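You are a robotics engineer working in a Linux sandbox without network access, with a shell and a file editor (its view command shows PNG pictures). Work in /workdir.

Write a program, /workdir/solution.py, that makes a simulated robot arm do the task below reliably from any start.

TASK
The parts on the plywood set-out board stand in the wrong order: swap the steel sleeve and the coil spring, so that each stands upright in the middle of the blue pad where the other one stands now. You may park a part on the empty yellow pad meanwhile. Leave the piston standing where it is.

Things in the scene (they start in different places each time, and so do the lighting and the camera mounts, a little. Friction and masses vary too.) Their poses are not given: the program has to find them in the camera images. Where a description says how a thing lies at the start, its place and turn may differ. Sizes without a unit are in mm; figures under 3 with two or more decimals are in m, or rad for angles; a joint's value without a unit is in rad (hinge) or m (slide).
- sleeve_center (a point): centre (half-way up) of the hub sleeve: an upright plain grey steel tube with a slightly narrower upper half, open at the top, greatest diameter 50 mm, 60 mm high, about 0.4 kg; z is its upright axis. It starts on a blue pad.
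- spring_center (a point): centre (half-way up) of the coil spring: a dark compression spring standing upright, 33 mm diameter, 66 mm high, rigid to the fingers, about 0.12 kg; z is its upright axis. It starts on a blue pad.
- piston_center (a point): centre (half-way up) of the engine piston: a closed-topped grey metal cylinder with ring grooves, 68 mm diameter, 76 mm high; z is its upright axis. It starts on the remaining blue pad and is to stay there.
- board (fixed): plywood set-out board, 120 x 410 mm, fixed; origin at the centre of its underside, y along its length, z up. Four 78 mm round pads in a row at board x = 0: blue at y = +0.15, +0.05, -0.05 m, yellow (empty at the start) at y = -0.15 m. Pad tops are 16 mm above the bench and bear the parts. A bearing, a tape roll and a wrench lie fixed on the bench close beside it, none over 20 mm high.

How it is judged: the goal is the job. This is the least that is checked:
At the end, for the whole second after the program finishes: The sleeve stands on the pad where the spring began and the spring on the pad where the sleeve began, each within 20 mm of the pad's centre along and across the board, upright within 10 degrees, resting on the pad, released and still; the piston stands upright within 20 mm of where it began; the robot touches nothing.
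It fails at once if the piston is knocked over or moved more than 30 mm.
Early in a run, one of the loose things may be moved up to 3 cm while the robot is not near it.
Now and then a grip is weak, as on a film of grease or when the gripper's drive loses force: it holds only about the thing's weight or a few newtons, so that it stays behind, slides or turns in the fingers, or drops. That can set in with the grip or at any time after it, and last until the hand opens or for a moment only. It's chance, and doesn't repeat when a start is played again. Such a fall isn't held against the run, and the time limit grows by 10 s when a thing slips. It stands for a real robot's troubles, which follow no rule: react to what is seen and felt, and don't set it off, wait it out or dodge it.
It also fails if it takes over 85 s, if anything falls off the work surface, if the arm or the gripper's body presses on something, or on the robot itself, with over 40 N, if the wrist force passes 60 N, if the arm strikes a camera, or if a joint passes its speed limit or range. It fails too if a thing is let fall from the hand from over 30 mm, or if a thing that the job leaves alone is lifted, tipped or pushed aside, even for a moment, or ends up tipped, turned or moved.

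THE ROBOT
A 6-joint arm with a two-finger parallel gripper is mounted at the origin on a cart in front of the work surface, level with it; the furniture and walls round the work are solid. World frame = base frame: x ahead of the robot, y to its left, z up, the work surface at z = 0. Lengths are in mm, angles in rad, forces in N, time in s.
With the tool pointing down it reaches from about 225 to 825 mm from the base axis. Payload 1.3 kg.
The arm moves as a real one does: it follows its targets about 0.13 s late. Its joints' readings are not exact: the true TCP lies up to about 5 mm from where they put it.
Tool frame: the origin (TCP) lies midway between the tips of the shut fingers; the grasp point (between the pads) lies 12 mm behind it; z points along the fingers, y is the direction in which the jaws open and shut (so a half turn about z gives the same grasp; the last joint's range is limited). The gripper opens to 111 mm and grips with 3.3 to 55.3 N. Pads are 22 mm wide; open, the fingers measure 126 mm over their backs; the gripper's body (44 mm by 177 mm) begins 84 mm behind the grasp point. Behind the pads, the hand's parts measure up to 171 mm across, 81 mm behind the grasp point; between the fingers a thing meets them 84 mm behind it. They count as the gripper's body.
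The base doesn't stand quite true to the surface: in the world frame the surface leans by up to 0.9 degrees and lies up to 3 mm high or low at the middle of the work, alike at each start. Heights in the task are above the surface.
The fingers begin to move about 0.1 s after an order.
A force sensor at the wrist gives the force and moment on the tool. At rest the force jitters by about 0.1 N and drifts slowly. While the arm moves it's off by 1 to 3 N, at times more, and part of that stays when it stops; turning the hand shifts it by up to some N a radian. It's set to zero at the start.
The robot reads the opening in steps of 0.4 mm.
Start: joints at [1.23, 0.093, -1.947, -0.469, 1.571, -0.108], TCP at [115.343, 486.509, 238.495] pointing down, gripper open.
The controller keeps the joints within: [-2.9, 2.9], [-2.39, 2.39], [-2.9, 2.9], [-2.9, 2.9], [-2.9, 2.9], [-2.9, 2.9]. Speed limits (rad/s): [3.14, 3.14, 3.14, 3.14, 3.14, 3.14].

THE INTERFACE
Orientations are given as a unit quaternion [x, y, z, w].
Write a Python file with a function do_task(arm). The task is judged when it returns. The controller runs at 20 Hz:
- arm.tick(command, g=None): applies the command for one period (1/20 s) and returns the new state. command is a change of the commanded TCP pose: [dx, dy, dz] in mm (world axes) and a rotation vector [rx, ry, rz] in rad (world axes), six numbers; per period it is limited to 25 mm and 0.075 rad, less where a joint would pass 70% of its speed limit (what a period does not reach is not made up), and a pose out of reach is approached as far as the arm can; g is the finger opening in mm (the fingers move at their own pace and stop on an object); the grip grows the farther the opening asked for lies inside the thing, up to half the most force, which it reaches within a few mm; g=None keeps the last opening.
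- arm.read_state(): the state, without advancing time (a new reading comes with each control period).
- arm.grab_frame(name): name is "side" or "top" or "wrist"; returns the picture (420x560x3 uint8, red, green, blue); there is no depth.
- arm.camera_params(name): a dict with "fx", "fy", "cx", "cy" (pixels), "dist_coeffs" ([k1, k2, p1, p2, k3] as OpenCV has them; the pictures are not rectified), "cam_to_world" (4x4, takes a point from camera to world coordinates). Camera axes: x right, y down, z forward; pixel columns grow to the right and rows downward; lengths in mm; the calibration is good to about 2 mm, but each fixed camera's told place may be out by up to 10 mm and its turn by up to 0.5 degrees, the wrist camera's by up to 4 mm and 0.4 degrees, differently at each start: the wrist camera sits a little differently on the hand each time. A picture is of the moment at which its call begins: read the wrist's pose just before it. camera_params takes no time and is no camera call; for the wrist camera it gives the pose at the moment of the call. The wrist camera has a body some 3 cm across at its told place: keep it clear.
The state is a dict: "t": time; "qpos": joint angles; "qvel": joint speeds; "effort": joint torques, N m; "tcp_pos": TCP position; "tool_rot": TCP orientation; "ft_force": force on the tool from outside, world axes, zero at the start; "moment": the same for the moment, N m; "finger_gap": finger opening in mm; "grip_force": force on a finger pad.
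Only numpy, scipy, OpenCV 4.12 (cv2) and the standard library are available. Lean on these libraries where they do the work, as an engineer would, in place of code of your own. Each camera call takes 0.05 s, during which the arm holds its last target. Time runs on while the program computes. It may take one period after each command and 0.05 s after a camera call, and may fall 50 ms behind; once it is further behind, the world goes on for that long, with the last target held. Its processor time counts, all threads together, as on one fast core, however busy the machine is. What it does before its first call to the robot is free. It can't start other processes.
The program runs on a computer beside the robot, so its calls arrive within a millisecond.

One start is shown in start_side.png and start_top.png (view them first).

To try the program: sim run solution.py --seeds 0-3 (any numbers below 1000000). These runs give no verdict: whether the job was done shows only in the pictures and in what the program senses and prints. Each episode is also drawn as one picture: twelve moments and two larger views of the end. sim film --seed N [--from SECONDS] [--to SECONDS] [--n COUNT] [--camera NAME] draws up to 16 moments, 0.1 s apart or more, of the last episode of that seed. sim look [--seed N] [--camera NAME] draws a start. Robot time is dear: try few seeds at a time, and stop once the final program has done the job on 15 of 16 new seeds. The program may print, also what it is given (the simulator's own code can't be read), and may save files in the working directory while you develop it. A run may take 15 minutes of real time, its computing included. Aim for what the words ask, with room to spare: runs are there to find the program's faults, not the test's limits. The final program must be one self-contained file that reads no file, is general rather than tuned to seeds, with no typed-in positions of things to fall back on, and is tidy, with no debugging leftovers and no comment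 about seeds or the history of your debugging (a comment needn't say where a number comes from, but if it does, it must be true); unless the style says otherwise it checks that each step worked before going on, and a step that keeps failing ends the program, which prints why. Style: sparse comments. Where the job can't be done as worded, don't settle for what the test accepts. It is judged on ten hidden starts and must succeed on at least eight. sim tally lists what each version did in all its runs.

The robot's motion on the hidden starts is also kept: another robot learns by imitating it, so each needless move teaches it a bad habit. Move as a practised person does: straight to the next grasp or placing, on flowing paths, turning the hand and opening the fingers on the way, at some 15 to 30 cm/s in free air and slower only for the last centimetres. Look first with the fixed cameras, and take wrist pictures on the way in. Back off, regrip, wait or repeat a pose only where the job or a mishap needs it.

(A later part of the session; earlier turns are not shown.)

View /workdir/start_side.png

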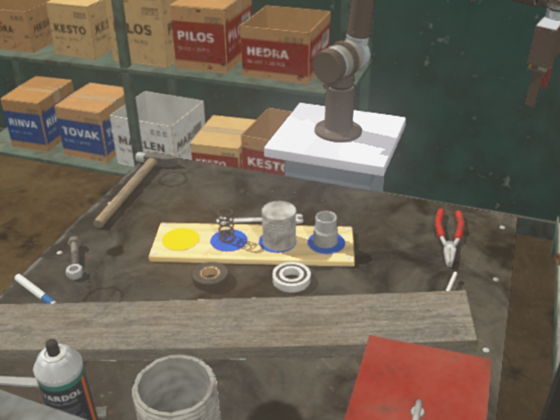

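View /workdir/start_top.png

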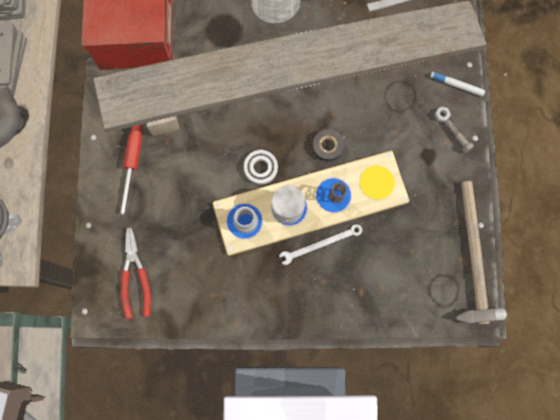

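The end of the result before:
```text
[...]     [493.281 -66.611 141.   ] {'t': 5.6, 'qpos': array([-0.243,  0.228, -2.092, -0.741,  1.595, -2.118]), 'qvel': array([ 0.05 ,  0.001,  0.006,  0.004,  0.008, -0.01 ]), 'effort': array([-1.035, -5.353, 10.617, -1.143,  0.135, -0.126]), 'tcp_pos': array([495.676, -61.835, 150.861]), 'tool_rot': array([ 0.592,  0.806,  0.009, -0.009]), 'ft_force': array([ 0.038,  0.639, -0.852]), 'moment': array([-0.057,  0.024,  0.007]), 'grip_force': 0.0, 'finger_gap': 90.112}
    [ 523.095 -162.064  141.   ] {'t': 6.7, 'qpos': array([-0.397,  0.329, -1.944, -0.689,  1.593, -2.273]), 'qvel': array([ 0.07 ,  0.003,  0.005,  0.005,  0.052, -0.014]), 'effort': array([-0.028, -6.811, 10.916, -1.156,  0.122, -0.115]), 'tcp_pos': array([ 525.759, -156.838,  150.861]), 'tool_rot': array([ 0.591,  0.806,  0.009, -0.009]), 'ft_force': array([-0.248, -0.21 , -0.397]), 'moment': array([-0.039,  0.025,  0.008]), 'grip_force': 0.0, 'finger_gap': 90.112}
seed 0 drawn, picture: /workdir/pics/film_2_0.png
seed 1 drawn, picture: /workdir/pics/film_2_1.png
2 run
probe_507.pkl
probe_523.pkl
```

```bash
cd /workdir; python3 -c "
import cv2,numpy as np,pickle
from scipy.spatial.transform import Rotation as Ro
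np.set_printoptions(precision=3,suppress=True)
I=[]
for f in('507','523'):
  D=pickle.load(open(f'data/probe_{f}.pkl','rb'))
  for n,p,s,im in D:
    if n=='wrist':
      R=Ro.from_quat(s['tool_rot']).as_matrix();T=p['cam_to_world']
      print(s['t'],s['tcp_pos'],R.T@(T[:3,3]-s['tcp_pos']),Ro.from_matrix(R.T@T[:3,:3]).as_rotvec())
    elif s['t']<1: print(s['t'],s['tcp_pos'])
  I+=[d[3][...,::-1] for d in D if d[0]=='wrist'][1:7]
cv2.imwrite('m.png',np.vstack([np.hstack(I[k:k+3]) for k in range(0,12,3)]))"
```

View /workdir/m.png

```text
0.0 [112.775 482.735 228.487]
0.05 [112.69  482.89  228.674] [  71.606   15.84  -164.696] [-0.203 -0.203  1.561]
0.1 [112.349 481.739 226.809]
1.4 [404.799 267.146 222.806] [  71.61    15.841 -164.697] [-0.203 -0.203  1.561]
1.85 [539.157 161.415 217.414] [  71.606   15.847 -164.697] [-0.203 -0.203  1.561]
2.5 [606.395 116.175 215.615] [  71.61    15.84  -164.701] [-0.203 -0.203  1.561]
3.4 [608.172 120.855 152.995] [  71.616   15.835 -164.697] [-0.203 -0.203  1.561]
4.5 [574.543  26.594 150.572] [  71.61    15.838 -164.697] [-0.203 -0.203  1.561]
5.6 [542.288 -68.392 151.101] [  71.607   15.839 -164.693] [-0.203 -0.203  1.561]
6.7 [ 510.109 -163.559  151.198] [  71.6     15.843 -164.697] [-0.203 -0.203  1.561]
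0.0 [112.77  482.734 228.479]
0.05 [112.683 482.882 228.671] [  71.611   15.84  -164.695] [-0.203 -0.203  1.561]
0.1 [112.347 481.741 226.812]
1.4 [306.186 273.406 223.119] [  71.602   15.841 -164.688] [-0.203 -0.203  1.561]
1.85 [389.898 171.252 216.062] [  71.603   15.84  -164.688] [-0.203 -0.203  1.561]
2.5 [434.369 128.079 215.184] [  71.609   15.835 -164.692] [-0.203 -0.203  1.561]
3.4 [438.319 128.342 153.175] [  71.61    15.838 -164.688] [-0.203 -0.203  1.561]
4.5 [464.95   32.399 150.113] [  71.608   15.837 -164.691] [-0.203 -0.203  1.561]
5.6 [495.676 -61.835 150.861] [  71.609   15.839 -164.69 ] [-0.203 -0.203  1.561]
6.7 [ 525.759 -156.838  150.861] [  71.612   15.839 -164.688] [-0.203 -0.203  1.561]
```

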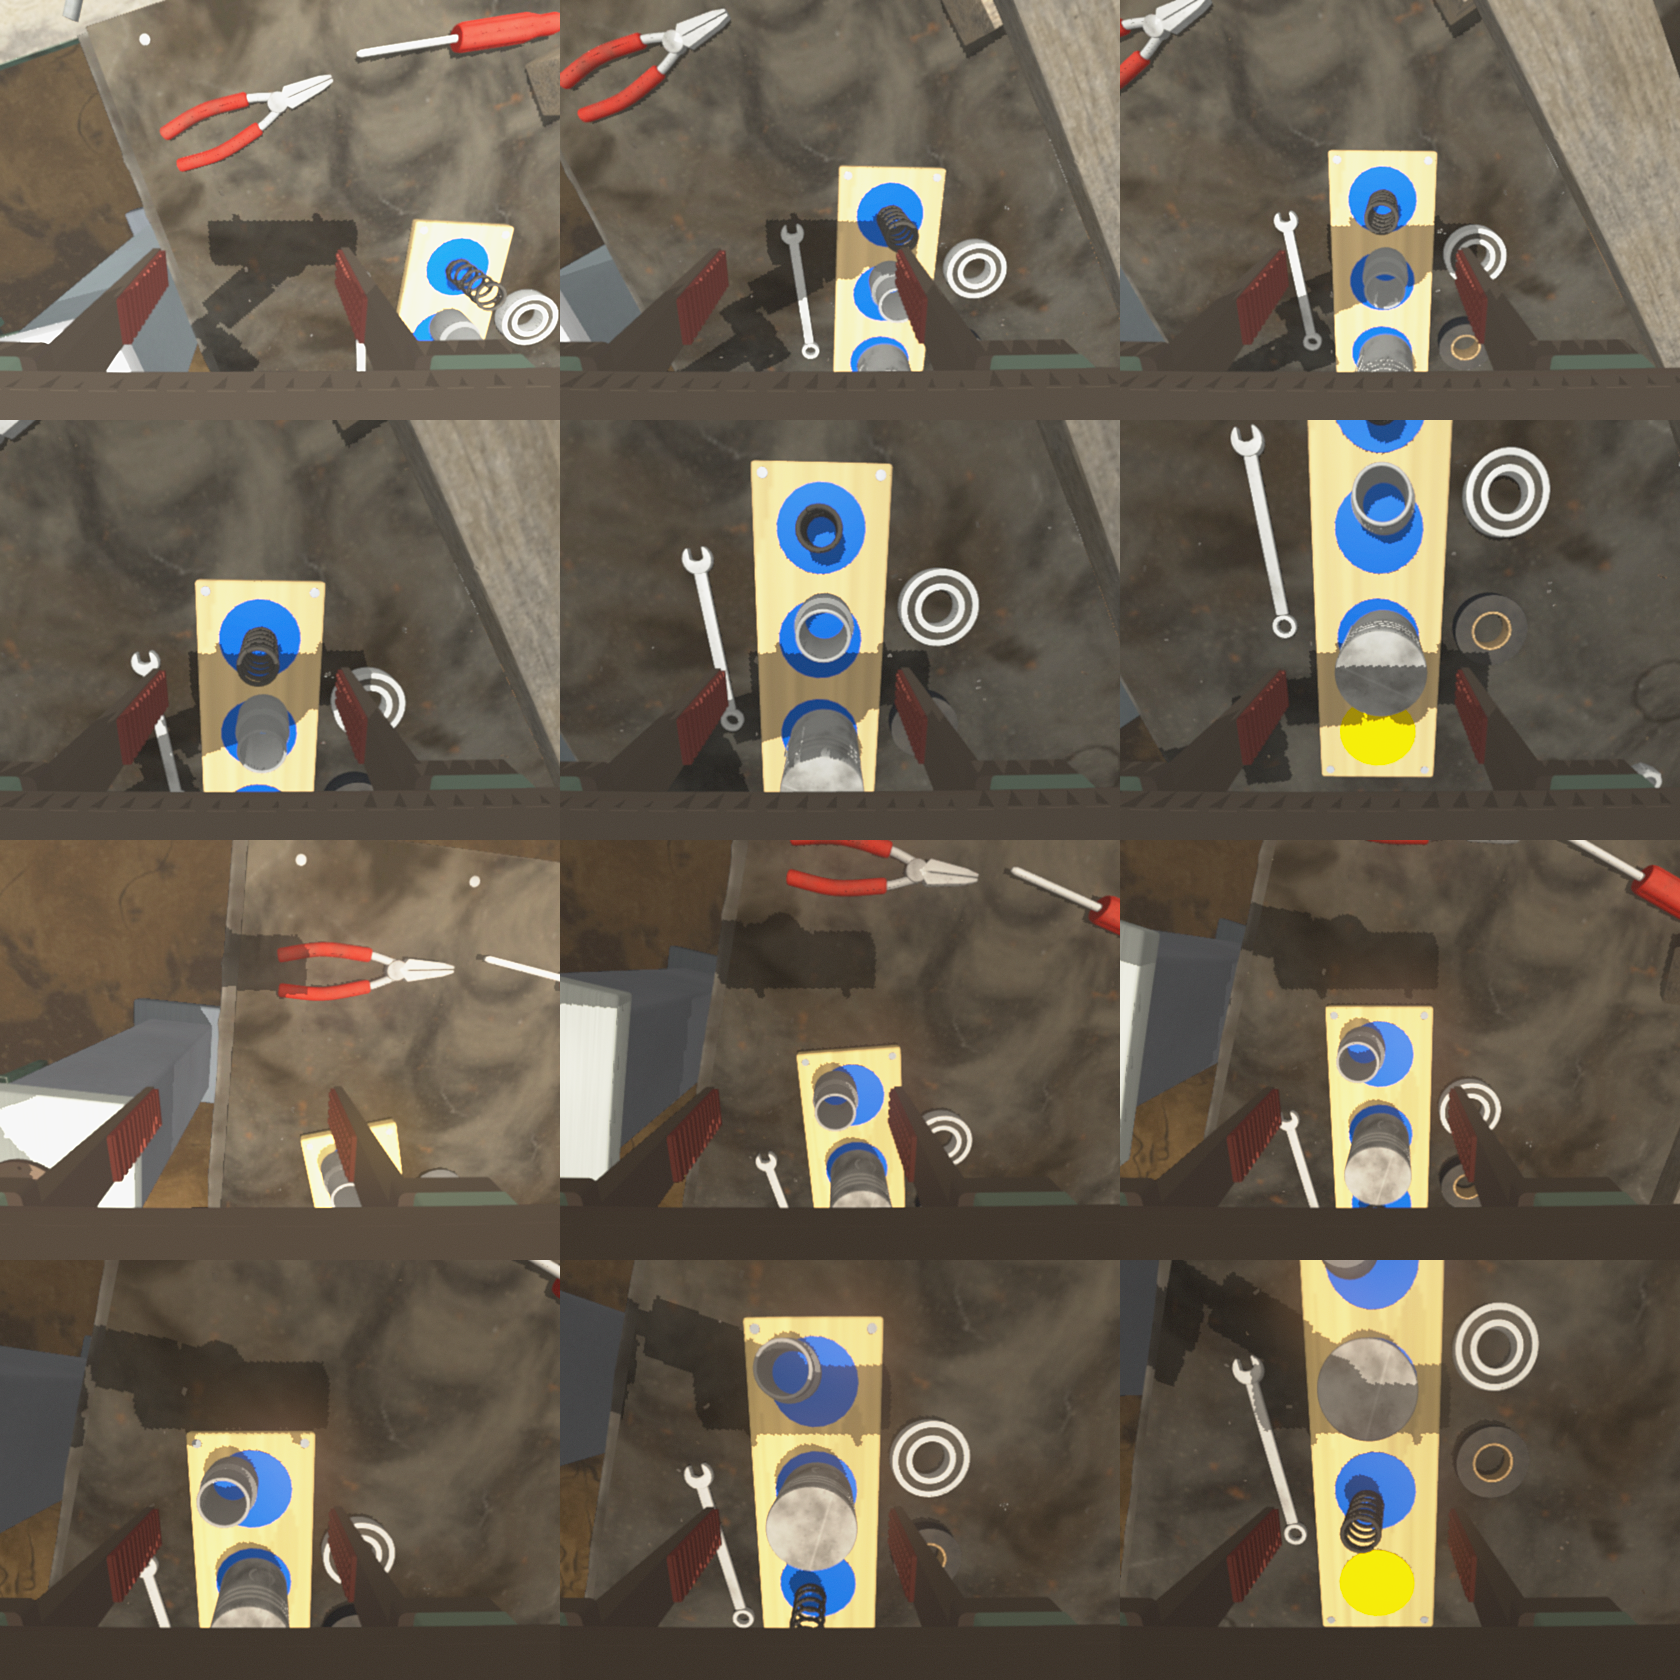

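```bash
cd /workdir; cat > vis.py <<'E'
"""Swap the sleeve and the spring on the set-out board, by way of the yellow pad."""
from dataclasses import dataclass, field
from itertools import permutations

import cv2
import numpy as np
from scipy.ndimage import gaussian_filter1d, map_coordinates
from scipy.optimize import least_squares, minimize
from scipy.spatial.transform import Rotation

# Board frame: origin mid-board at the height of the pad tops, y along the row.
PADS = np.array([[0, 150, 0], [0, 50, 0], [0, -50, 0], [0, -150, 0]], float)
YELLOW = 3
PAD_RADIUS = 39
BOARD_HALF = np.array([60, 205])
BENCH_Z = -16
UP = np.array([0.0, 0.0, 1.0])

# A plan is a picture warped onto the plane of the pads, at 1 mm a pixel.
PLAN_HALF = np.array([130, 280])
PLAN_X, PLAN_Y = np.meshgrid(*(np.arange(-h, h + 1) for h in PLAN_HALF))
PAD_DISTANCE = np.array([np.hypot(PLAN_X - x, PLAN_Y - y) - PAD_RADIUS for x, y, _ in PADS])
BOARD_DISTANCE = np.maximum(abs(PLAN_X) - BOARD_HALF[0], abs(PLAN_Y) - BOARD_HALF[1])
ANGLES = np.linspace(0, 2 * np.pi, 48, endpoint=False)
CIRCLE = np.c_[np.cos(ANGLES), np.sin(ANGLES), 0 * ANGLES]


class Failure(Exception):
    pass


@dataclass(eq=False)
class Part:
    name: str
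    radius: float
    top_radius: float
    bore: float
    height: float
    grip_height: float = 0
    pos: np.ndarray = None  # middle of the foot, board frame
    axis: np.ndarray = field(default_factory=UP.copy)


def make_parts():
    return (Part("sleeve", 25, 22, 18, 60, 44), Part("spring", 16.5, 16.5, 12, 66, 42),
            Part("piston", 34, 34, 0, 76))


def yawed(angle):
    return Rotation.from_rotvec(angle * UP)


def ramp(value, low, high):
    return np.clip((value - low) / (high - low), 0, 1)


def fill(canvas, points, value):
    hull = cv2.convexHull(np.round(points * 16).astype(np.int32))
    cv2.fillConvexPoly(canvas, hull, value, cv2.LINE_8, 4)


def silhouette(part, pos, axis, project, shape):
    turn = Rotation.align_vectors([axis], [UP])[0].as_matrix()

    def ring(radius, level):
        return project(pos + radius * CIRCLE @ turn.T + level * part.height * axis)

    mask = np.zeros(shape, np.uint8)
    fill(mask, np.r_[ring(part.radius, 0), ring(part.radius, 0.5)], 1)
    fill(mask, np.r_[ring(part.top_radius, 0.5), ring(part.top_radius, 1)], 1)
    if part.bore:
        area, hole = cv2.intersectConvexConvex(*(np.float32(ring(part.bore, k)) for k in (0, 1)))
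        if area > 1:
            fill(mask, hole, 0)
    return mask


def best_shift(evidence, template, reach):
    """The (x, y) shift that lays a template best on the evidence, and its score."""
    x, y, w, h = cv2.boundingRect(np.uint8(template != 0))
    if not w:
        return np.zeros(2), 0.0
    window = np.pad(np.float32(evidence), reach)[y:y + h + 2 * reach, x:x + w + 2 * reach]
    scores = cv2.matchTemplate(window, np.float32(template[y:y + h, x:x + w]), cv2.TM_CCORR)
    _, score, _, at = cv2.minMaxLoc(cv2.GaussianBlur(scores, (0, 0), 1))
    return np.array(at, float) - reach, score


class View:
    """One picture, with the board's pose (x, y, z, yaw) as this camera sees it."""

    def __init__(self, arm, name, board=(0, 0, -BENCH_Z, 0)):
        self.name = name
        self.state = arm.read_state()
        params = arm.camera_params(name)
        self.image = arm.grab_frame(name)
        self.matrix = np.array([[params["fx"], 0, params["cx"]],
                                [0, params["fy"], params["cy"]], [0, 0, 1]])
        self.dist = np.array(params["dist_coeffs"], float)
        self.camera = np.array(params["cam_to_world"], float)
        self.set_board(board)

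    def set_board(self, board):
        self.board = np.array(board, float)
        self.turn = yawed(self.board[3]).as_matrix()
        self.eye = self.to_board(self.camera[:3, 3])
        self.to_camera = self.camera[:3, :3].T @ self.turn

    def to_board(self, points):
        return (points - self.board[:3]) @ self.turn

    def to_world(self, points):
        return points @ self.turn.T + self.board[:3]

    def to_plan(self, points):
        rays = points - self.eye
        return self.eye[:2] - rays[:, :2] * self.eye[2] / np.minimum(rays[:, 2:], -1) + PLAN_HALF

    def to_pixels(self, points):
        local = (points - self.eye) @ self.to_camera.T
        return cv2.projectPoints(local, np.zeros(3), np.zeros(3), self.matrix, self.dist)[0][:, 0]

    def from_pixels(self, pixels, z=0):
        flat = cv2.undistortPoints(np.float64(pixels).reshape(-1, 1, 2), self.matrix, self.dist)
        rays = np.c_[flat[:, 0], np.ones(len(flat))] @ self.to_camera
        return self.eye + rays * (z - self.eye[2]) / rays[:, 2:]

    def make_plan(self):
        corner = np.r_[-PLAN_HALF, 0] - self.eye
        to_ray = self.to_camera @ np.c_[[1, 0, 0], [0, 1, 0], corner]
        u, v = cv2.initUndistortRectifyMap(self.matrix, self.dist, np.linalg.inv(to_ray), np.eye(3),
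                                           PLAN_X.shape[::-1], cv2.CV_32FC1)
        red, _, blue = cv2.split(np.float32(cv2.remap(self.image, u, v, cv2.INTER_LINEAR)))
        self.light = np.maximum(red, blue)
        self.warmth = (red - blue) / (red + blue + 10)
        rows, cols = self.image.shape[:2]
        seen = np.uint8((u > 0) & (u < cols - 1) & (v > 0) & (v < rows - 1))
        tool = Rotation.from_quat(self.state["tool_rot"])
        for piece in hand_pieces(self.state["finger_gap"]):
            fill(seen, self.to_plan(self.to_board(tool.apply(piece) + self.state["tcp_pos"])), 0)
        self.seen = seen > 0

    def find_board(self):
        """Rough pose: the yellow blob from which a row of three blue pads runs."""
        hsv = cv2.cvtColor(self.image, cv2.COLOR_RGB2HSV)
        blue = cv2.findNonZero(cv2.inRange(hsv, (98, 110, 70), (122, 255, 255)))
        _, _, stats, centres = cv2.connectedComponentsWithStats(
            cv2.inRange(hsv, (21, 135, 120), (42, 255, 255)))
        centres = centres[1:][stats[1:, cv2.CC_STAT_AREA] > 200]
        if blue is None or not len(centres):
            return False
        blue = self.from_pixels(blue[::4])
        yaws = np.radians(np.arange(-180, 180, 2))
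        best = 0
        for yellow in self.from_pixels(centres):
            x, y = (blue - yellow).T[:2, :, None]
            across, along = x * np.cos(yaws) + y * np.sin(yaws), y * np.cos(yaws) - x * np.sin(yaws)
            votes = sum(np.sqrt((across ** 2 + (along - d) ** 2 < PAD_RADIUS ** 2).sum(0))
                        for d in PADS[:YELLOW, 1] - PADS[YELLOW, 1])
            if votes.max() > best:
                best, yaw = votes.max(), yaws[votes.argmax()]
                board = np.r_[self.to_world(yellow - yawed(yaw).apply(PADS[YELLOW])), yaw]
        if best:
            self.set_board(board)
        return best > 0

    def fit_board(self):
        """Refine the board's pose on the rims of the pads; False if too little of them shows."""
        self.make_plan()
        colour = ((self.warmth < -0.15) * 1.0 - (self.warmth > 0.42)) * self.seen
        pads = (PAD_DISTANCE[:YELLOW].min(0) < 0) * 1.0 - (PAD_DISTANCE[YELLOW] < 0)
        shift = 2 * best_shift(colour[::2, ::2], pads[::2, ::2], 22)[0]
        radii = PAD_RADIUS + np.arange(-14, 15)
        rims, centres = [], []
        for index, pad in enumerate(PADS[:, :2]):
            spokes = pad + shift + CIRCLE[:, None, :2] * radii[:, None]
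            at = np.moveaxis(spokes + PLAN_HALF, 2, 0)[::-1]
            warmth = map_coordinates(self.warmth, at, order=1)
            seen = map_coordinates(self.seen, at, order=0)
            slope = gaussian_filter1d(warmth, 1.2, order=1) * (-1 if index == YELLOW else 1)
            row, edge = np.arange(len(spokes)), slope[:, 4:-4].argmax(1) + 4
            inner, outer = warmth[row, edge - 4], warmth[row, edge + 4]
            good = (inner > np.maximum(outer + 0.15, 0.35)) if index == YELLOW else (inner < -0.15)
            good &= (outer > 0.1) & seen[row, edge - 4] & seen[row, edge + 4]
            rims += list(spokes[row, edge][good])
            centres += [pad] * good.sum()
        if len(rims) < 20:
            return False
        rays, centres = np.array(rims) - self.eye[:2], np.array(centres)

        def misfit(p):
            x, y, z, yaw, bleed = p
            points = self.eye[:2] + rays * (1 - z / self.eye[2]) - (x, y)
            model = centres[:, 1:] * [-np.sin(yaw), np.cos(yaw)]
            return np.r_[np.hypot(*(points - model).T) - PAD_RADIUS - bleed, z / 8, yaw * 30, bleed]

        fit = least_squares(misfit, np.r_[shift, 0, 0, 0], loss="cauchy", x_scale=[1, 1, 3, 0.01, 1],
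                            ftol=1e-4, max_nfev=25)
        self.dbg=(len(rims),(abs(fit.fun) < 1.5).sum(),fit.x[4],fit.nfev)
        if (abs(fit.fun) < 1.5).sum() < max(20, len(rims) / 2):
            return False
        self.set_board(np.r_[self.to_world(fit.x[:3]), self.board[3] + fit.x[3]])
        self.make_plan()
        self.mark_cover()
        return True

    def mark_cover(self):
        """Mark where something grey, or something dark, hides the board's own colours."""
        blur = 1.5 if self.name == "wrist" else 2.5
        wood = (PAD_DISTANCE.min(0) > blur) & (BOARD_DISTANCE < -2 * blur)
        zones = ((PAD_DISTANCE[:YELLOW].min(0) < -blur, -1), (PAD_DISTANCE[YELLOW] < -blur, 1), (wood, 1))
        self.grey, self.dark, self.known = np.zeros((3, *wood.shape), np.float32)
        for zone, sign in zones:
            zone = zone & self.seen
            if zone.any():
                colour, light = sign * self.warmth[zone], self.light[zone]
                bare = max(np.percentile(colour, 50 if zone.sum() > 16000 else 75), 0.12)
                self.grey[zone] = ramp(colour, min(0.65 * bare, 0.3), min(0.35 * bare, 0.12))
                self.dark[zone] = ramp(light / np.percentile(light, 85), 0.55, 0.35)
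                self.known[zone] = 1

    def outline(self, part, pos):
        return silhouette(part, pos, UP, self.to_plan, PLAN_X.shape)

    def find_standing(self, part, near, others=(), reach=40):
        """Where the part stands upright near a place, its score, and the share of it that matches."""
        known = self.known.copy()
        for other in others:
            known[self.outline(other, other.pos) > 0] = 0
        cover, level = (np.maximum(self.dark, 0.3 * self.grey), 0.25) if part.name == "spring" else (self.grey, 0.5)
        evidence = (cover - level) * known
        pos = np.r_[near[:2], 0.0]
        for span in (reach, 6):
            outline = self.outline(part, pos)
            shift, score = best_shift(evidence, outline, span)
            pos[:2] += shift * (1 - part.height / 2 / self.eye[2])
        area = (self.outline(part, pos) * known).sum()
        return pos, score, score / (1 - level) / max(area, 500)


def hand_pieces(gap):
    """Corners of the two fingers and the gripper's body, tool frame."""
    fingers = [[(x * width, side * (gap / 2 + y), z) for x in (-1, 1)
                for z, width, back in ((3, 14, 12), (-96, 18, 34)) for y in (-4, back)] for side in (-1, 1)]
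    body = [(x, y, z) for x in (-27, 27) for y in (-90, 90) for z in (-90, -140)]
    return np.array([*fingers, body], float)


def identify(views, parts):
    """Give each part its place, and return the pad of each."""
    found = {(part, pad): [view.find_standing(part, PADS[pad], reach=32) for view in views]
             for part in parts for pad in range(YELLOW)}
    pads = max(permutations(range(YELLOW)),
               key=lambda pads: sum(f[1] for key in zip(parts, pads) for f in found[key]))
    for key in zip(parts, pads):
        key[0].pos = found[key][0][0]
    identify.dbg=sorted(int(sum(f[1] for key in zip(parts, pads) for f in found[key])) for pads in permutations(range(3)))[-2:]
    return dict(zip(parts, pads))
E
cat > tv.py <<'E'
import pickle,sys,time
from vis import *
cv2.setNumThreads(1)
np.set_printoptions(precision=2,suppress=True)
class Fake:
    def __init__(s,d):s.d=d
    def read_state(s):return s.d[2]
    def camera_params(s,n):return s.d[1]
    def grab_frame(s,n):return s.d[3]
def draw(v,parts,poss):
    im=cv2.cvtColor(np.uint8(v.light),cv2.COLOR_GRAY2BGR)
    e=np.uint8(np.dstack([v.known*80,v.grey*200,v.dark*255]))
    for p,q in zip(parts,poss):
        for i in(im,e):cv2.drawContours(i,cv2.findContours(v.outline(p,q),cv2.RETR_LIST,1)[0],-1,(255,0,255),1)
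    return np.vstack([im,e])[:,30:-30]
if __name__=='__main__':
  for k,f in enumerate(sys.argv[1:]):
    D=pickle.load(open(f,'rb'));O=[]
    t=time.process_time()
    top=View(Fake(D[2]),'top');print(top.find_board(),top.board,top.fit_board())
    side=View(Fake(D[0]),'side',top.board);side.fit_board()
    parts=make_parts();print(list(identify([top,side],parts).values()),identify.dbg,time.process_time()-t)
    for d in [D[2],D[0]]+[d for d in D[3:] if d[0]=='wrist']:
        t=time.process_time()
        v=View(Fake(d),d[0],top.board)
        if not v.fit_board():print('no');continue
        t1=time.process_time()
        r=[v.find_standing(p,p.pos,[o for o in parts if o is not p]) for p in parts]
        print(d[0],v.board,np.array(v.dbg),*[(np.r_[x[0][:2],x[2]]) for x in r],'%.3f %.3f'%(t1-t,time.process_time()-t1))
        O.append(draw(v,parts,[x[0] for x in r]))
    cv2.imwrite(f'm{k}.png',np.hstack(O))
E
python3 tv.py data/probe_5*.pkl
```

View /workdir/m0.png

View /workdir/m1.png

```text
True [558.36 -27.13  16.    -0.35] True
[1, 0, 2] [4806, 8308] 0.12911505300000004
top [558.21 -26.99  17.71  -0.35] [154.   155.    -1.78   7.  ] [ 4.89 68.58  0.68] [  0.98 146.1    0.53] [  4.86 -56.8    0.9 ] 0.023 0.013
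side [535.04 -30.47   0.61  -0.32] [119.   114.    -1.26   9.  ] [ 1.04 67.61  0.9 ] [ -2.86 144.18   0.12] [  2.   -58.71   0.94] 0.025 0.018
no
wrist [555.05 -35.55  12.72  -0.34] [41.   44.   -0.66  6.  ] [ 4.89 67.66  0.93] [  0.98 145.19   0.72] [-36.42 -98.08   0.  ] 0.021 0.015
wrist [554.03 -34.73  12.77  -0.35] [66.   69.   -0.56  7.  ] [ 3.97 68.58  0.89] [  0.98 146.1    0.57] [-36.41 -98.07   0.  ] 0.023 0.014
wrist [554.5  -34.54  15.26  -0.35] [46.   49.   -0.43  7.  ] [ 3.99 68.58  0.93] [  0.98 146.1    0.78] [-35.4  -97.06   0.  ] 0.022 0.015
wrist [555.08 -33.99  15.66  -0.35] [101.   104.    -0.57   9.  ] [ 3.99 68.58  0.77] [  0.98 146.1    0.58] [  3.98 -56.8    0.94] 0.025 0.014
wrist [555.3  -34.24  15.25  -0.35] [80.   82.   -0.56  8.  ] [ 3.99 69.48  0.65] [  0.08 147.88   0.11] [  4.86 -55.93   0.9 ] 0.024 0.014
wrist [555.42 -34.31  14.28  -0.35] [65.   68.   -0.56  8.  ] [35.53 98.31  0.  ] [-40.02 105.1    0.  ] [  5.73 -56.8    0.88] 0.024 0.014
True [476.84 -19.6   16.     0.31] True
[0, 2, 1] [3325, 6222] 0.08221618599999991
top [479.05 -21.13   6.54   0.31] [149.  151.   -1.6   6. ] [-17.6  157.82   0.66] [ -8.78 -64.63   0.64] [ 0.   44.17  0.9 ] 0.014 0.008
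side [484.01 -34.04  14.02   0.33] [133.   123.    -2.17  10.  ] [-22.41 159.75   0.83] [-14.53 -62.72   0.18] [-2.86 44.17  0.92] 0.014 0.010
no
wrist [487.11 -43.01   8.25   0.31] [20.   23.    0.18 10.  ] [-17.6  157.82   0.86] [ -50.71 -106.57    0.  ] [-17.96  47.76   0.  ] 0.013 0.010
wrist [485.51 -40.51  14.58   0.31] [59.   62.   -0.56  9.  ] [-17.6  157.82   0.76] [ -50.64 -106.5     0.  ] [ 0.   43.27  0.95] 0.014 0.010
wrist [485.6  -40.17  15.14   0.31] [45.   48.   -0.57  9.  ] [-17.6  157.82   0.8 ] [ -49.8  -105.65    0.  ] [ 0.   43.29  0.29] 0.013 0.011
wrist [485.62 -39.99  15.31   0.31] [61.   64.   -0.43  7.  ] [-18.5  157.82   0.69] [ 17.94 -72.65   0.  ] [ 0.   44.17  0.92] 0.013 0.010
wrist [485.62 -39.96  13.17   0.31] [78.  81.  -0.7  9. ] [-18.5  160.53   0.84] [ -7.89 -63.74   0.57] [ 0.88 44.17  0.87] 0.013 0.009
wrist [485.77 -40.02  12.76   0.31] [92.  89.  -0.5  7. ] [-59.07 116.35   0.  ] [ -7.89 -64.63   0.53] [ 0.   45.04  0.97] 0.012 0.009
```

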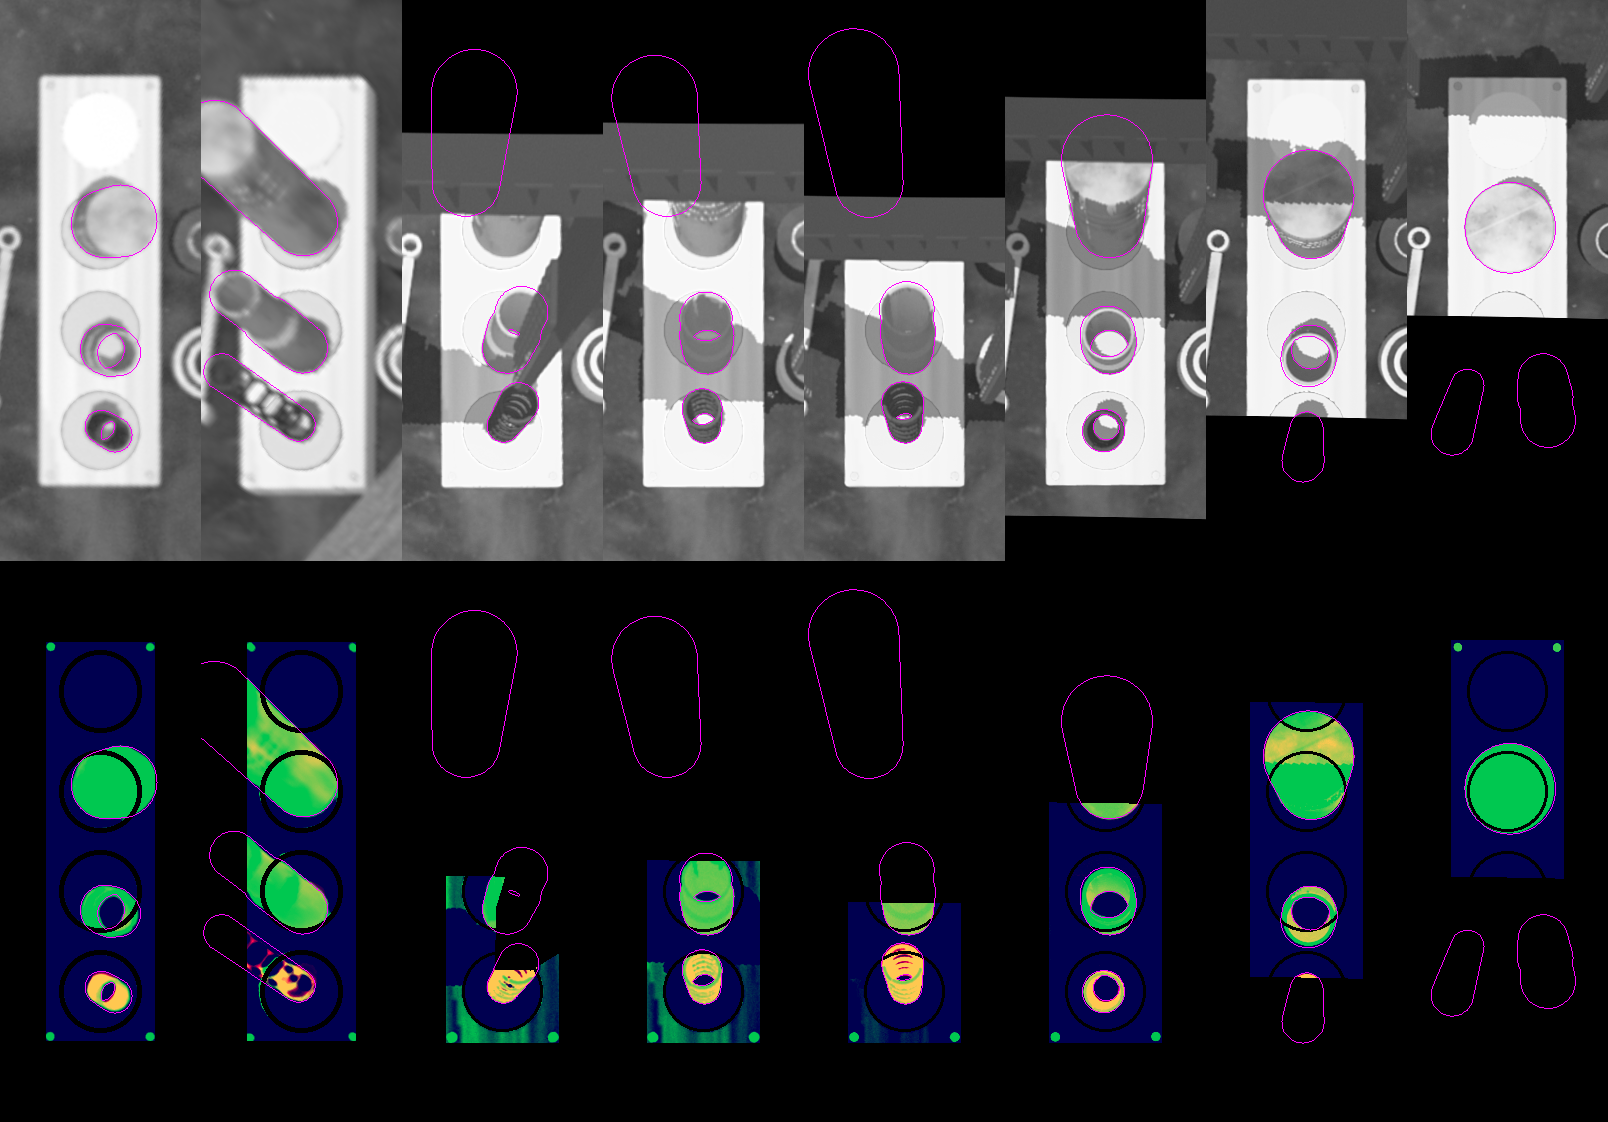

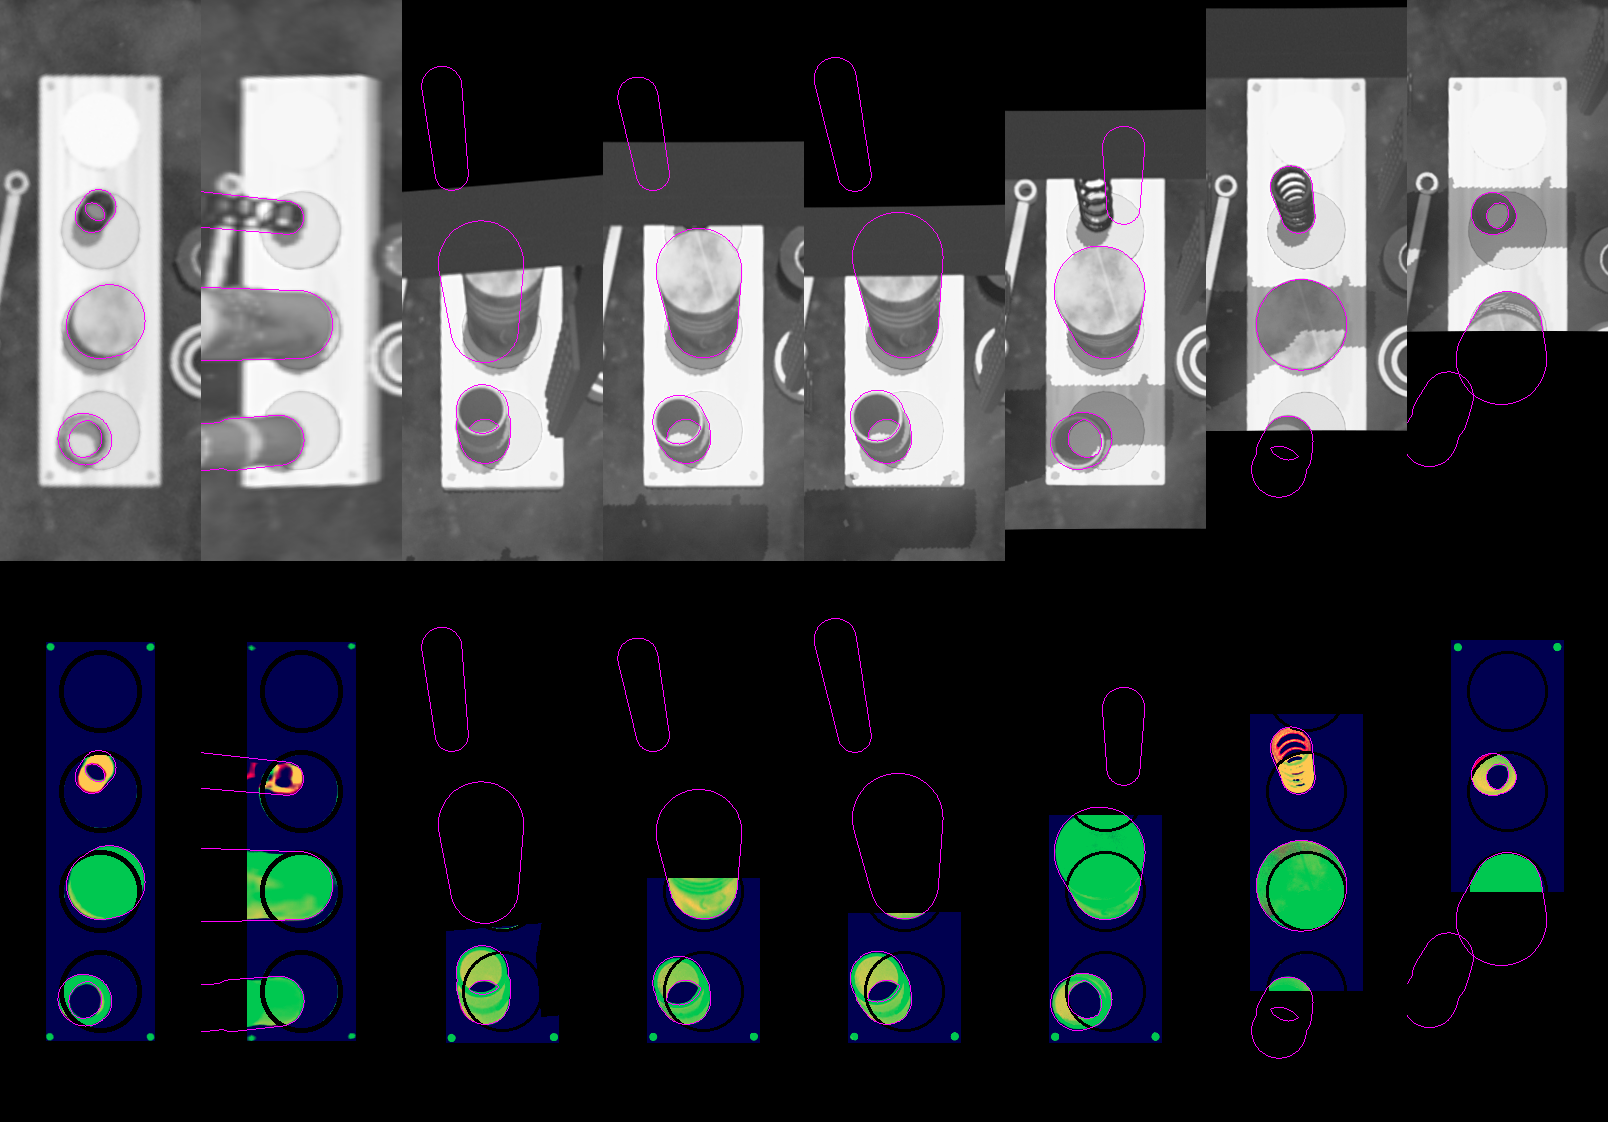

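```bash
cd /workdir; python3 - <<'E'
s=open('vis.py').read()
s=s.replace("for x in (-27, 27) for y in (-90, 90) for z in (-90, -140)","for x in (-19, 19) for y in (-90, 90) for z in (-97, -140)")
s=s.replace("""                bare = max(np.percentile(colour, 50 if zone.sum() > 16000 else 75), 0.12)
""","""                light = light / max(np.percentile(light, 85), 1)
                bare = max(np.percentile(colour[light >= 0.9], 70), least)
""").replace("ramp(light / np.percentile(light, 85), 0.55, 0.35)","ramp(light, 0.55, 0.35)")
s=s.replace("""zones = ((PAD_DISTANCE[:YELLOW].min(0) < -blur, -1), (PAD_DISTANCE[YELLOW] < -blur, 1), (wood, 1))""",
"""blue, yellow = PAD_DISTANCE[:YELLOW].min(0) < -blur, PAD_DISTANCE[YELLOW] < -blur""").replace("for zone, sign in zones:","for zone, sign, least in ((blue, -1, 0.35), (yellow, 1, 0.4), (wood, 1, 0.11)):")
open('vis.py','w').write(s)
E
cat > mot.py <<'E'


PERIOD = 0.05
SPEED, TOUCH_SPEED, TURN_SPEED = 280, 25, 1.0
START_TCP = (115.343, 486.509, 238.495)
CLEARANCE = 20
TIP = 12


class Slip(Exception):
    pass


def ease(share):
    share = np.clip(share, 0, 1)
    return share * share * (3 - 2 * share)


def arch(start, goal, obstacles, rise, fall):
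    span = max(np.linalg.norm((goal - start)[:2]), 1e-3)
    ahead = (goal - start)[:2] / span
    marks = {0.0: start[2] + rise, span: goal[2] + fall}
    for top, radius in obstacles:
        along = (top - start)[:2] @ ahead
        aside = np.linalg.norm((top - start)[:2] - along * ahead)
        half = np.sqrt(max((radius + CLEARANCE) ** 2 - aside ** 2, 0))
        if half and -half < along < span + half:
            for edge in (along - half, along + half):
                at = float(np.clip(edge, 0, span))
                squeeze = min(abs(at - edge), CLEARANCE)
                marks[at] = max(marks.get(at, -np.inf), top[2] + CLEARANCE + squeeze)
    corners, at = [start], 0.0
    while True:
        corners.append(np.r_[start[:2] + at * ahead, marks[at]])
        if at == span:
            return corners + [goal]
        at = max((m for m in marks if m > at), key=lambda m: (round((marks[m] - marks[at]) / (m - at), 6), m))


def trajectory(corners, end_speed=0, speed=SPEED):
    kept = [corners[0]]
    for corner in corners[1:]:
        if np.linalg.norm(corner - kept[-1]) > 0.5:
            kept.append(corner)
    if len(kept) < 2:
        return np.array(corners[-1:])
    points, t = [kept[0]], np.linspace(0, 1, 40)[:, None]
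    for i in range(1, len(kept) - 1):
        legs = [(kept[j] - kept[i], 0.85 if j in (0, len(kept) - 1) else 0.49) for j in (i - 1, i + 1)]
        back, on = (leg * min(share, 50 / np.linalg.norm(leg)) for leg, share in legs)
        points += list(kept[i] + back * (1 - t) ** 2 + on * t ** 2)
    points = np.array(points + kept[-1:])
    length = np.r_[0, np.cumsum(np.linalg.norm(np.diff(points, axis=0), axis=1))]
    s, step = np.linspace(0, length[-1], int(length[-1] / 1.5) + 5, retstep=True)
    points = np.column_stack([np.interp(s, length, column) for column in points.T])
    bend = np.linalg.norm(np.gradient(np.gradient(points, step, axis=0), step, axis=0), axis=1)
    square = np.minimum(speed ** 2, 1100 / (bend + 1e-9))
    square = np.minimum(square, end_speed ** 2 + 2 * 400 * (s[-1] - s))
    square[0] = 0
    gain = 2 * 700 * s
    square = np.minimum.accumulate(square - gain) + gain
    square = np.minimum.accumulate((square + gain)[::-1])[::-1] - gain
    pace = np.sqrt(np.maximum(square, 0))
    time = np.r_[0, np.cumsum(2 * step / (pace[1:] + pace[:-1]))]
    ticks = np.linspace(0, time[-1], int(np.ceil(time[-1] / PERIOD)) + 1)[1:]
    return np.column_stack([np.interp(ticks, time, column) for column in points.T])


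class Job:
    def __init__(self, arm):
        self.arm = arm
        self.state = arm.read_state()
        self.target = np.array(START_TCP)
        ahead = Rotation.from_quat(self.state["tool_rot"]).apply([1, 0, 0])
        self.rot = yawed(np.arctan2(ahead[1], ahead[0])) * Rotation.from_rotvec([np.pi, 0, 0])
        self.parts = self.sleeve, self.spring, self.piston = make_parts()
        top = View(arm, "top")
        if not (top.find_board() and top.fit_board()):
            raise Failure("the board is not to be seen")
        side = View(arm, "side", top.board)
        self.first = [top, side] if side.fit_board() else [top]
        self.homes = identify(self.first, self.parts)
        self.board = np.r_[top.to_world(top.eye * (-BENCH_Z - top.board[2]) / top.eye[2]), top.board[3]]

    def world(self, point):
        return yawed(self.board[3]).apply(point) + self.board[:3]

    def step(self, target=None, rot=None, gap=None):
        target = self.target if target is None else target
        rot = self.rot if rot is None else rot
        self.state = self.arm.tick(np.r_[target - self.target, (rot * self.rot.inv()).as_rotvec()], gap)
        self.target, self.rot = np.array(target), rot

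    def look(self):
        view = View(self.arm, "wrist", self.board)
        if not view.fit_board():
            print('noboard')
            return
        self.board = view.board
        out=[]
        for part in self.parts:
            outline = view.outline(part, part.pos)
            if (outline * view.seen).sum() < 0.7 * outline.sum():
                continue
            pos, _, match = view.find_standing(part, part.pos, [p for p in self.parts if p is not part])
            out.append((part.name,pos[:2].round(1),round(float(match),2)))
            if match > 0.3:
                part.pos = pos
        print(round(self.state['t'],2),view.board.round(2),view.dbg[0],*out)

    def obstacles(self, radius, but=None):
        return [(self.world(p.pos + p.height * UP), p.radius + radius) for p in self.parts if p is not but]

    def pick(self, part):
        goal = lambda: self.world(part.pos + (part.grip_height - TIP) * UP)
        path = trajectory(arch(self.target, goal(), self.obstacles(25), 0, 0))
        left = np.linalg.norm((path - path[-1])[:, :2], axis=1)
        looks = [np.argmax(left < 55), np.argmax(left < 6)]
        rot0 = self.rot
        turn = (yawed(self.board[3] + np.pi / 2) * Rotation.from_rotvec([np.pi, 0, 0]) * rot0.inv()).as_rotvec()
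        for i in range(len(path)):
            self.step(path[i], Rotation.from_rotvec(turn * ease(i / looks[0])) * rot0, 2 * part.radius + 26 if i > 10 else None)
            if i in looks:
                self.look()
                path[i:] += (goal() - path[-1]) * ease(np.arange(len(path) - i) / 8)[:, None]
        self.step()
        for i in range(30):
            self.step(gap=2 * part.top_radius - 12)
            if self.state["grip_force"] > 15:
                break
        self.step()
        print('grip',self.state['t'],self.state['finger_gap'],self.state['grip_force'],(self.state['tcp_pos']-self.target).round(1))

    def place(self, part, pad):
        offset = self.state["tcp_pos"] - self.world(part.pos)
        jaw = self.rot.apply([0, 1, 0])
        offset -= jaw * (offset @ jaw)
        obstacles = [(top + offset, radius) for top, radius in self.obstacles(part.radius, part)]
        goal = self.world(PADS[pad]) + offset
        forces = []
        for point in trajectory(arch(self.target, goal + 6 * UP, obstacles, 26, 20), TOUCH_SPEED):
            self.step(point)
            forces.append(self.state["ft_force"][2])
            if self.state['finger_gap']<2*part.top_radius-9:
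                for i in range(20):self.step()
                for n in('wrist','top','side'):View(self.arm,n)
                raise Failure('lost')
        free = np.median(forces[-8:])
        for i in range(20):
            self.step(self.target - TOUCH_SPEED * PERIOD * UP)
            if self.state["ft_force"][2] > free + 3:
                break
        print('touch',self.state['t'],self.state['finger_gap'],(self.state['tcp_pos']-goal).round(1))
        self.step(np.r_[self.target[:2], self.state["tcp_pos"][2]])
        for i in range(20):
            self.step(gap=2 * part.radius + 26)
            if self.state["finger_gap"] > 2 * part.radius + 4:
                break
        part.pos = PADS[pad].copy()

    def run(self):
        first, second = sorted((self.sleeve, self.spring), key=self.homes.get)
        for part, pad in ((first, YELLOW), (second, self.homes[first]), (first, self.homes[second])):
            self.pick(part)
            self.place(part, pad)
        for point in trajectory([self.target, self.target + 70 * UP]):
            self.step(point)
        self.look()


def do_task(arm):
    cv2.setNumThreads(1)
    try:
        Job(arm).run()
    except Failure as failure:
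        print("Stopped:", failure)
E
cat > harness.py <<'E'


import pickle as _pk
_do = do_task
class _Log:
    def __init__(s, arm): s.a=arm; s.ticks=[]; s.frames=[]; s.hook=globals().get('_hook')
    def tick(s,c,g=None):
        if s.hook: g=s.hook(s,g)
        st=s.a.tick(c,g); s.ticks.append((np.array(c),g,st)); return st
    def read_state(s): return s.a.read_state()
    def camera_params(s,n): return s.a.camera_params(n)
    def grab_frame(s,n):
        p=s.a.camera_params(n); st=s.a.read_state(); im=s.a.grab_frame(n); s.frames.append((n,p,st,im)); return im
def do_task(arm):
    np.set_printoptions(precision=2,suppress=True)
    L=_Log(arm)
    try: _do(L)
    finally:
        k='%d_%d'%(abs(L.frames[0][1]['cam_to_world'][0][3]*100),arm.read_state()['t']*20)
        print('log',k); _pk.dump((L.ticks,L.frames),open(f'data/run_{k}.pkl','wb'))
E
cat vis.py mot.py harness.py > dev.py; sim run dev.py --seeds 2-4
```

```text
seed 2: ran (15.45 s, 0.05 s of it while the program computed)
  peaks (forces smoothed over 0.04 s; joint_speed as a share of its limit): {'wrist_N': 6.0, 'joint_speed': 0.2}
  printed:
    2.35 [559.26  45.99  13.86  -0.3 ] 44 ('piston', array([  1.9, 152.2]), 0.95)
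    2.65 [559.08  46.7   13.05  -0.3 ] 40 ('sleeve', array([-13.7,  49.2]), 0.82) ('piston', array([  0.2, 152.2]), 0.96)
    grip 3.6 47.872 27.19040859505185 [-0.2  2.3  0.3]
    touch 5.65 47.872 [-0.1 -1.2 -3. ]
    6.45 [560.53  47.26  13.89  -0.3 ] 71 ('sleeve', array([   2.6, -150. ]), 0.81) ('spring', array([ 19.4, -67.7]), 0.65)
    6.8 [560.04  48.22  12.44  -0.3 ] 95 ('sleeve', array([   2.6, -151.8]), 0.89) ('spring', array([ 19.4, -67.7]), 0.75)
    grip 7.8 32.736000000000004 27.649702727794647 [0.5 0.7 0.5]
    touch 9.25 32.736000000000004 [2.6 0.1 1.8]
    10.5 [559.41  46.68  13.55  -0.3 ] 130 ('spring', array([ 7. , 50.9]), 0.71)
    10.85 [560.08  46.67  13.52  -0.3 ] 87 ('sleeve', array([   3.5, -150. ]), 0.8)
    grip 11.8 46.464 27.369577428735283 [0.4 0.3 0.5]
    touch 13.1 46.464 [ 1.4 -0.4  1.5]
    14.1 [559.72  47.6   13.88  -0.3 ] 118 ('sleeve', array([  6.2, -50. ]), 0.82) ('spring', array([ 7. , 50.9]), 0.69)
    log 29911_283
seed 3: ran (15.4 s)
  peaks (forces smoothed over 0.04 s; joint_speed as a share of its limit): {'wrist_N': 8.18, 'joint_speed': 0.28}
  printed:
    2.15 [486.4   47.97  17.68   0.05] 33 ('piston', array([ -4.9, 148.1]), 0.95)
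    2.45 [487.07  47.84  15.27   0.05] 55 ('spring', array([-13.8,  31.2]), 0.76) ('piston', array([ -4.9, 148.9]), 0.96)
    grip 3.45 32.736000000000004 27.648050487041473 [ 0.2 -0.4  0.4]
    touch 5.6 32.736000000000004 [ 1.7 -0.2 -2.8]
    6.6 [487.18  48.4   15.55   0.05] 89 ('sleeve', array([ 11.8, -35.3]), 0.61) ('spring', array([   4.4, -150.9]), 0.49)
    6.9 [486.9   48.62  15.34   0.05] 121 ('sleeve', array([ 11.8, -35.3]), 0.82)
    grip 7.85 46.464 27.376228958883075 [ 0.2 -0.7  0.4]
    touch 9.15 46.464 [2.1 0.9 1.4]
    10.4 [487.    48.23  15.47   0.05] 112 ('sleeve', array([ 4.4, 51.8]), 0.81) ('spring', array([   4.4, -152.6]), 0.51)
    10.7 [487.17  48.64  15.56   0.05] 91 ('spring', array([   3.5, -151.8]), 0.55)
    grip 11.7 32.736000000000004 27.649499773979187 [0.6 1.  0.6]
    touch 13.05 32.736000000000004 [ 2.3 -0.6  1.6]
    14.05 [486.99  48.4   15.76   0.05] 101 ('sleeve', array([ 4.4, 50.9]), 0.71) ('spring', array([  3.5, -49.1]), 0.86)
    log 31390_282
seed 4: ran (17.0 s)
  peaks (forces smoothed over 0.04 s; joint_speed as a share of its limit): {'wrist_N': 6.01, 'joint_speed': 0.18}
  printed:
    2.35 [592.82  24.77  12.99  -0.3 ] 28
    2.65 [593.57  24.18  11.84  -0.3 ] 55 ('sleeve', array([ -0.9, 147.2]), 0.85)
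    grip 3.6 47.872 27.655503419341585 [0.  2.2 0.7]
    touch 6.15 47.872 [ 0.7  1.8 -4.4]
    7.1 [593.62  24.79  11.11  -0.3 ] 84 ('sleeve', array([   3.5, -147.3]), 0.8) ('spring', array([ 19.5, -34.5]), 0.49)
    7.4 [592.61  24.87   9.69  -0.29] 69 ('spring', array([ 20.4, -35.4]), 0.8) ('piston', array([ 5.9, 50.9]), 0.95)
    grip 8.4 32.736000000000004 27.647278904914856 [0.4 0.1 0.5]
    touch 10.45 32.736000000000004 [1.8 0.1 2.8]
    12.05 [593.37  24.55   9.38  -0.3 ] 89 ('sleeve', array([   3.5, -150. ]), 0.87) ('piston', array([ 5.1, 50.9]), 0.96)
    12.4 [593.57  24.72  10.39  -0.3 ] 88 ('sleeve', array([   3.5, -147.4]), 0.76)
    grip 13.35 47.52 27.448340637588444 [0.5 1.2 0.4]
    touch 14.65 47.52 [ 1.2 -0.3  1.4]
    15.65 [593.19  24.21   8.83  -0.3 ] 71 ('sleeve', array([  4.4, -50. ]), 0.81) ('piston', array([ 5.1, 50.9]), 0.96)
    log 31233_314
seed 2 drawn, picture: /workdir/pics/film_5_2.png
seed 3 drawn, picture: /workdir/pics/film_5_3.png
seed 4 drawn, picture: /workdir/pics/film_5_4.png
3 run
```

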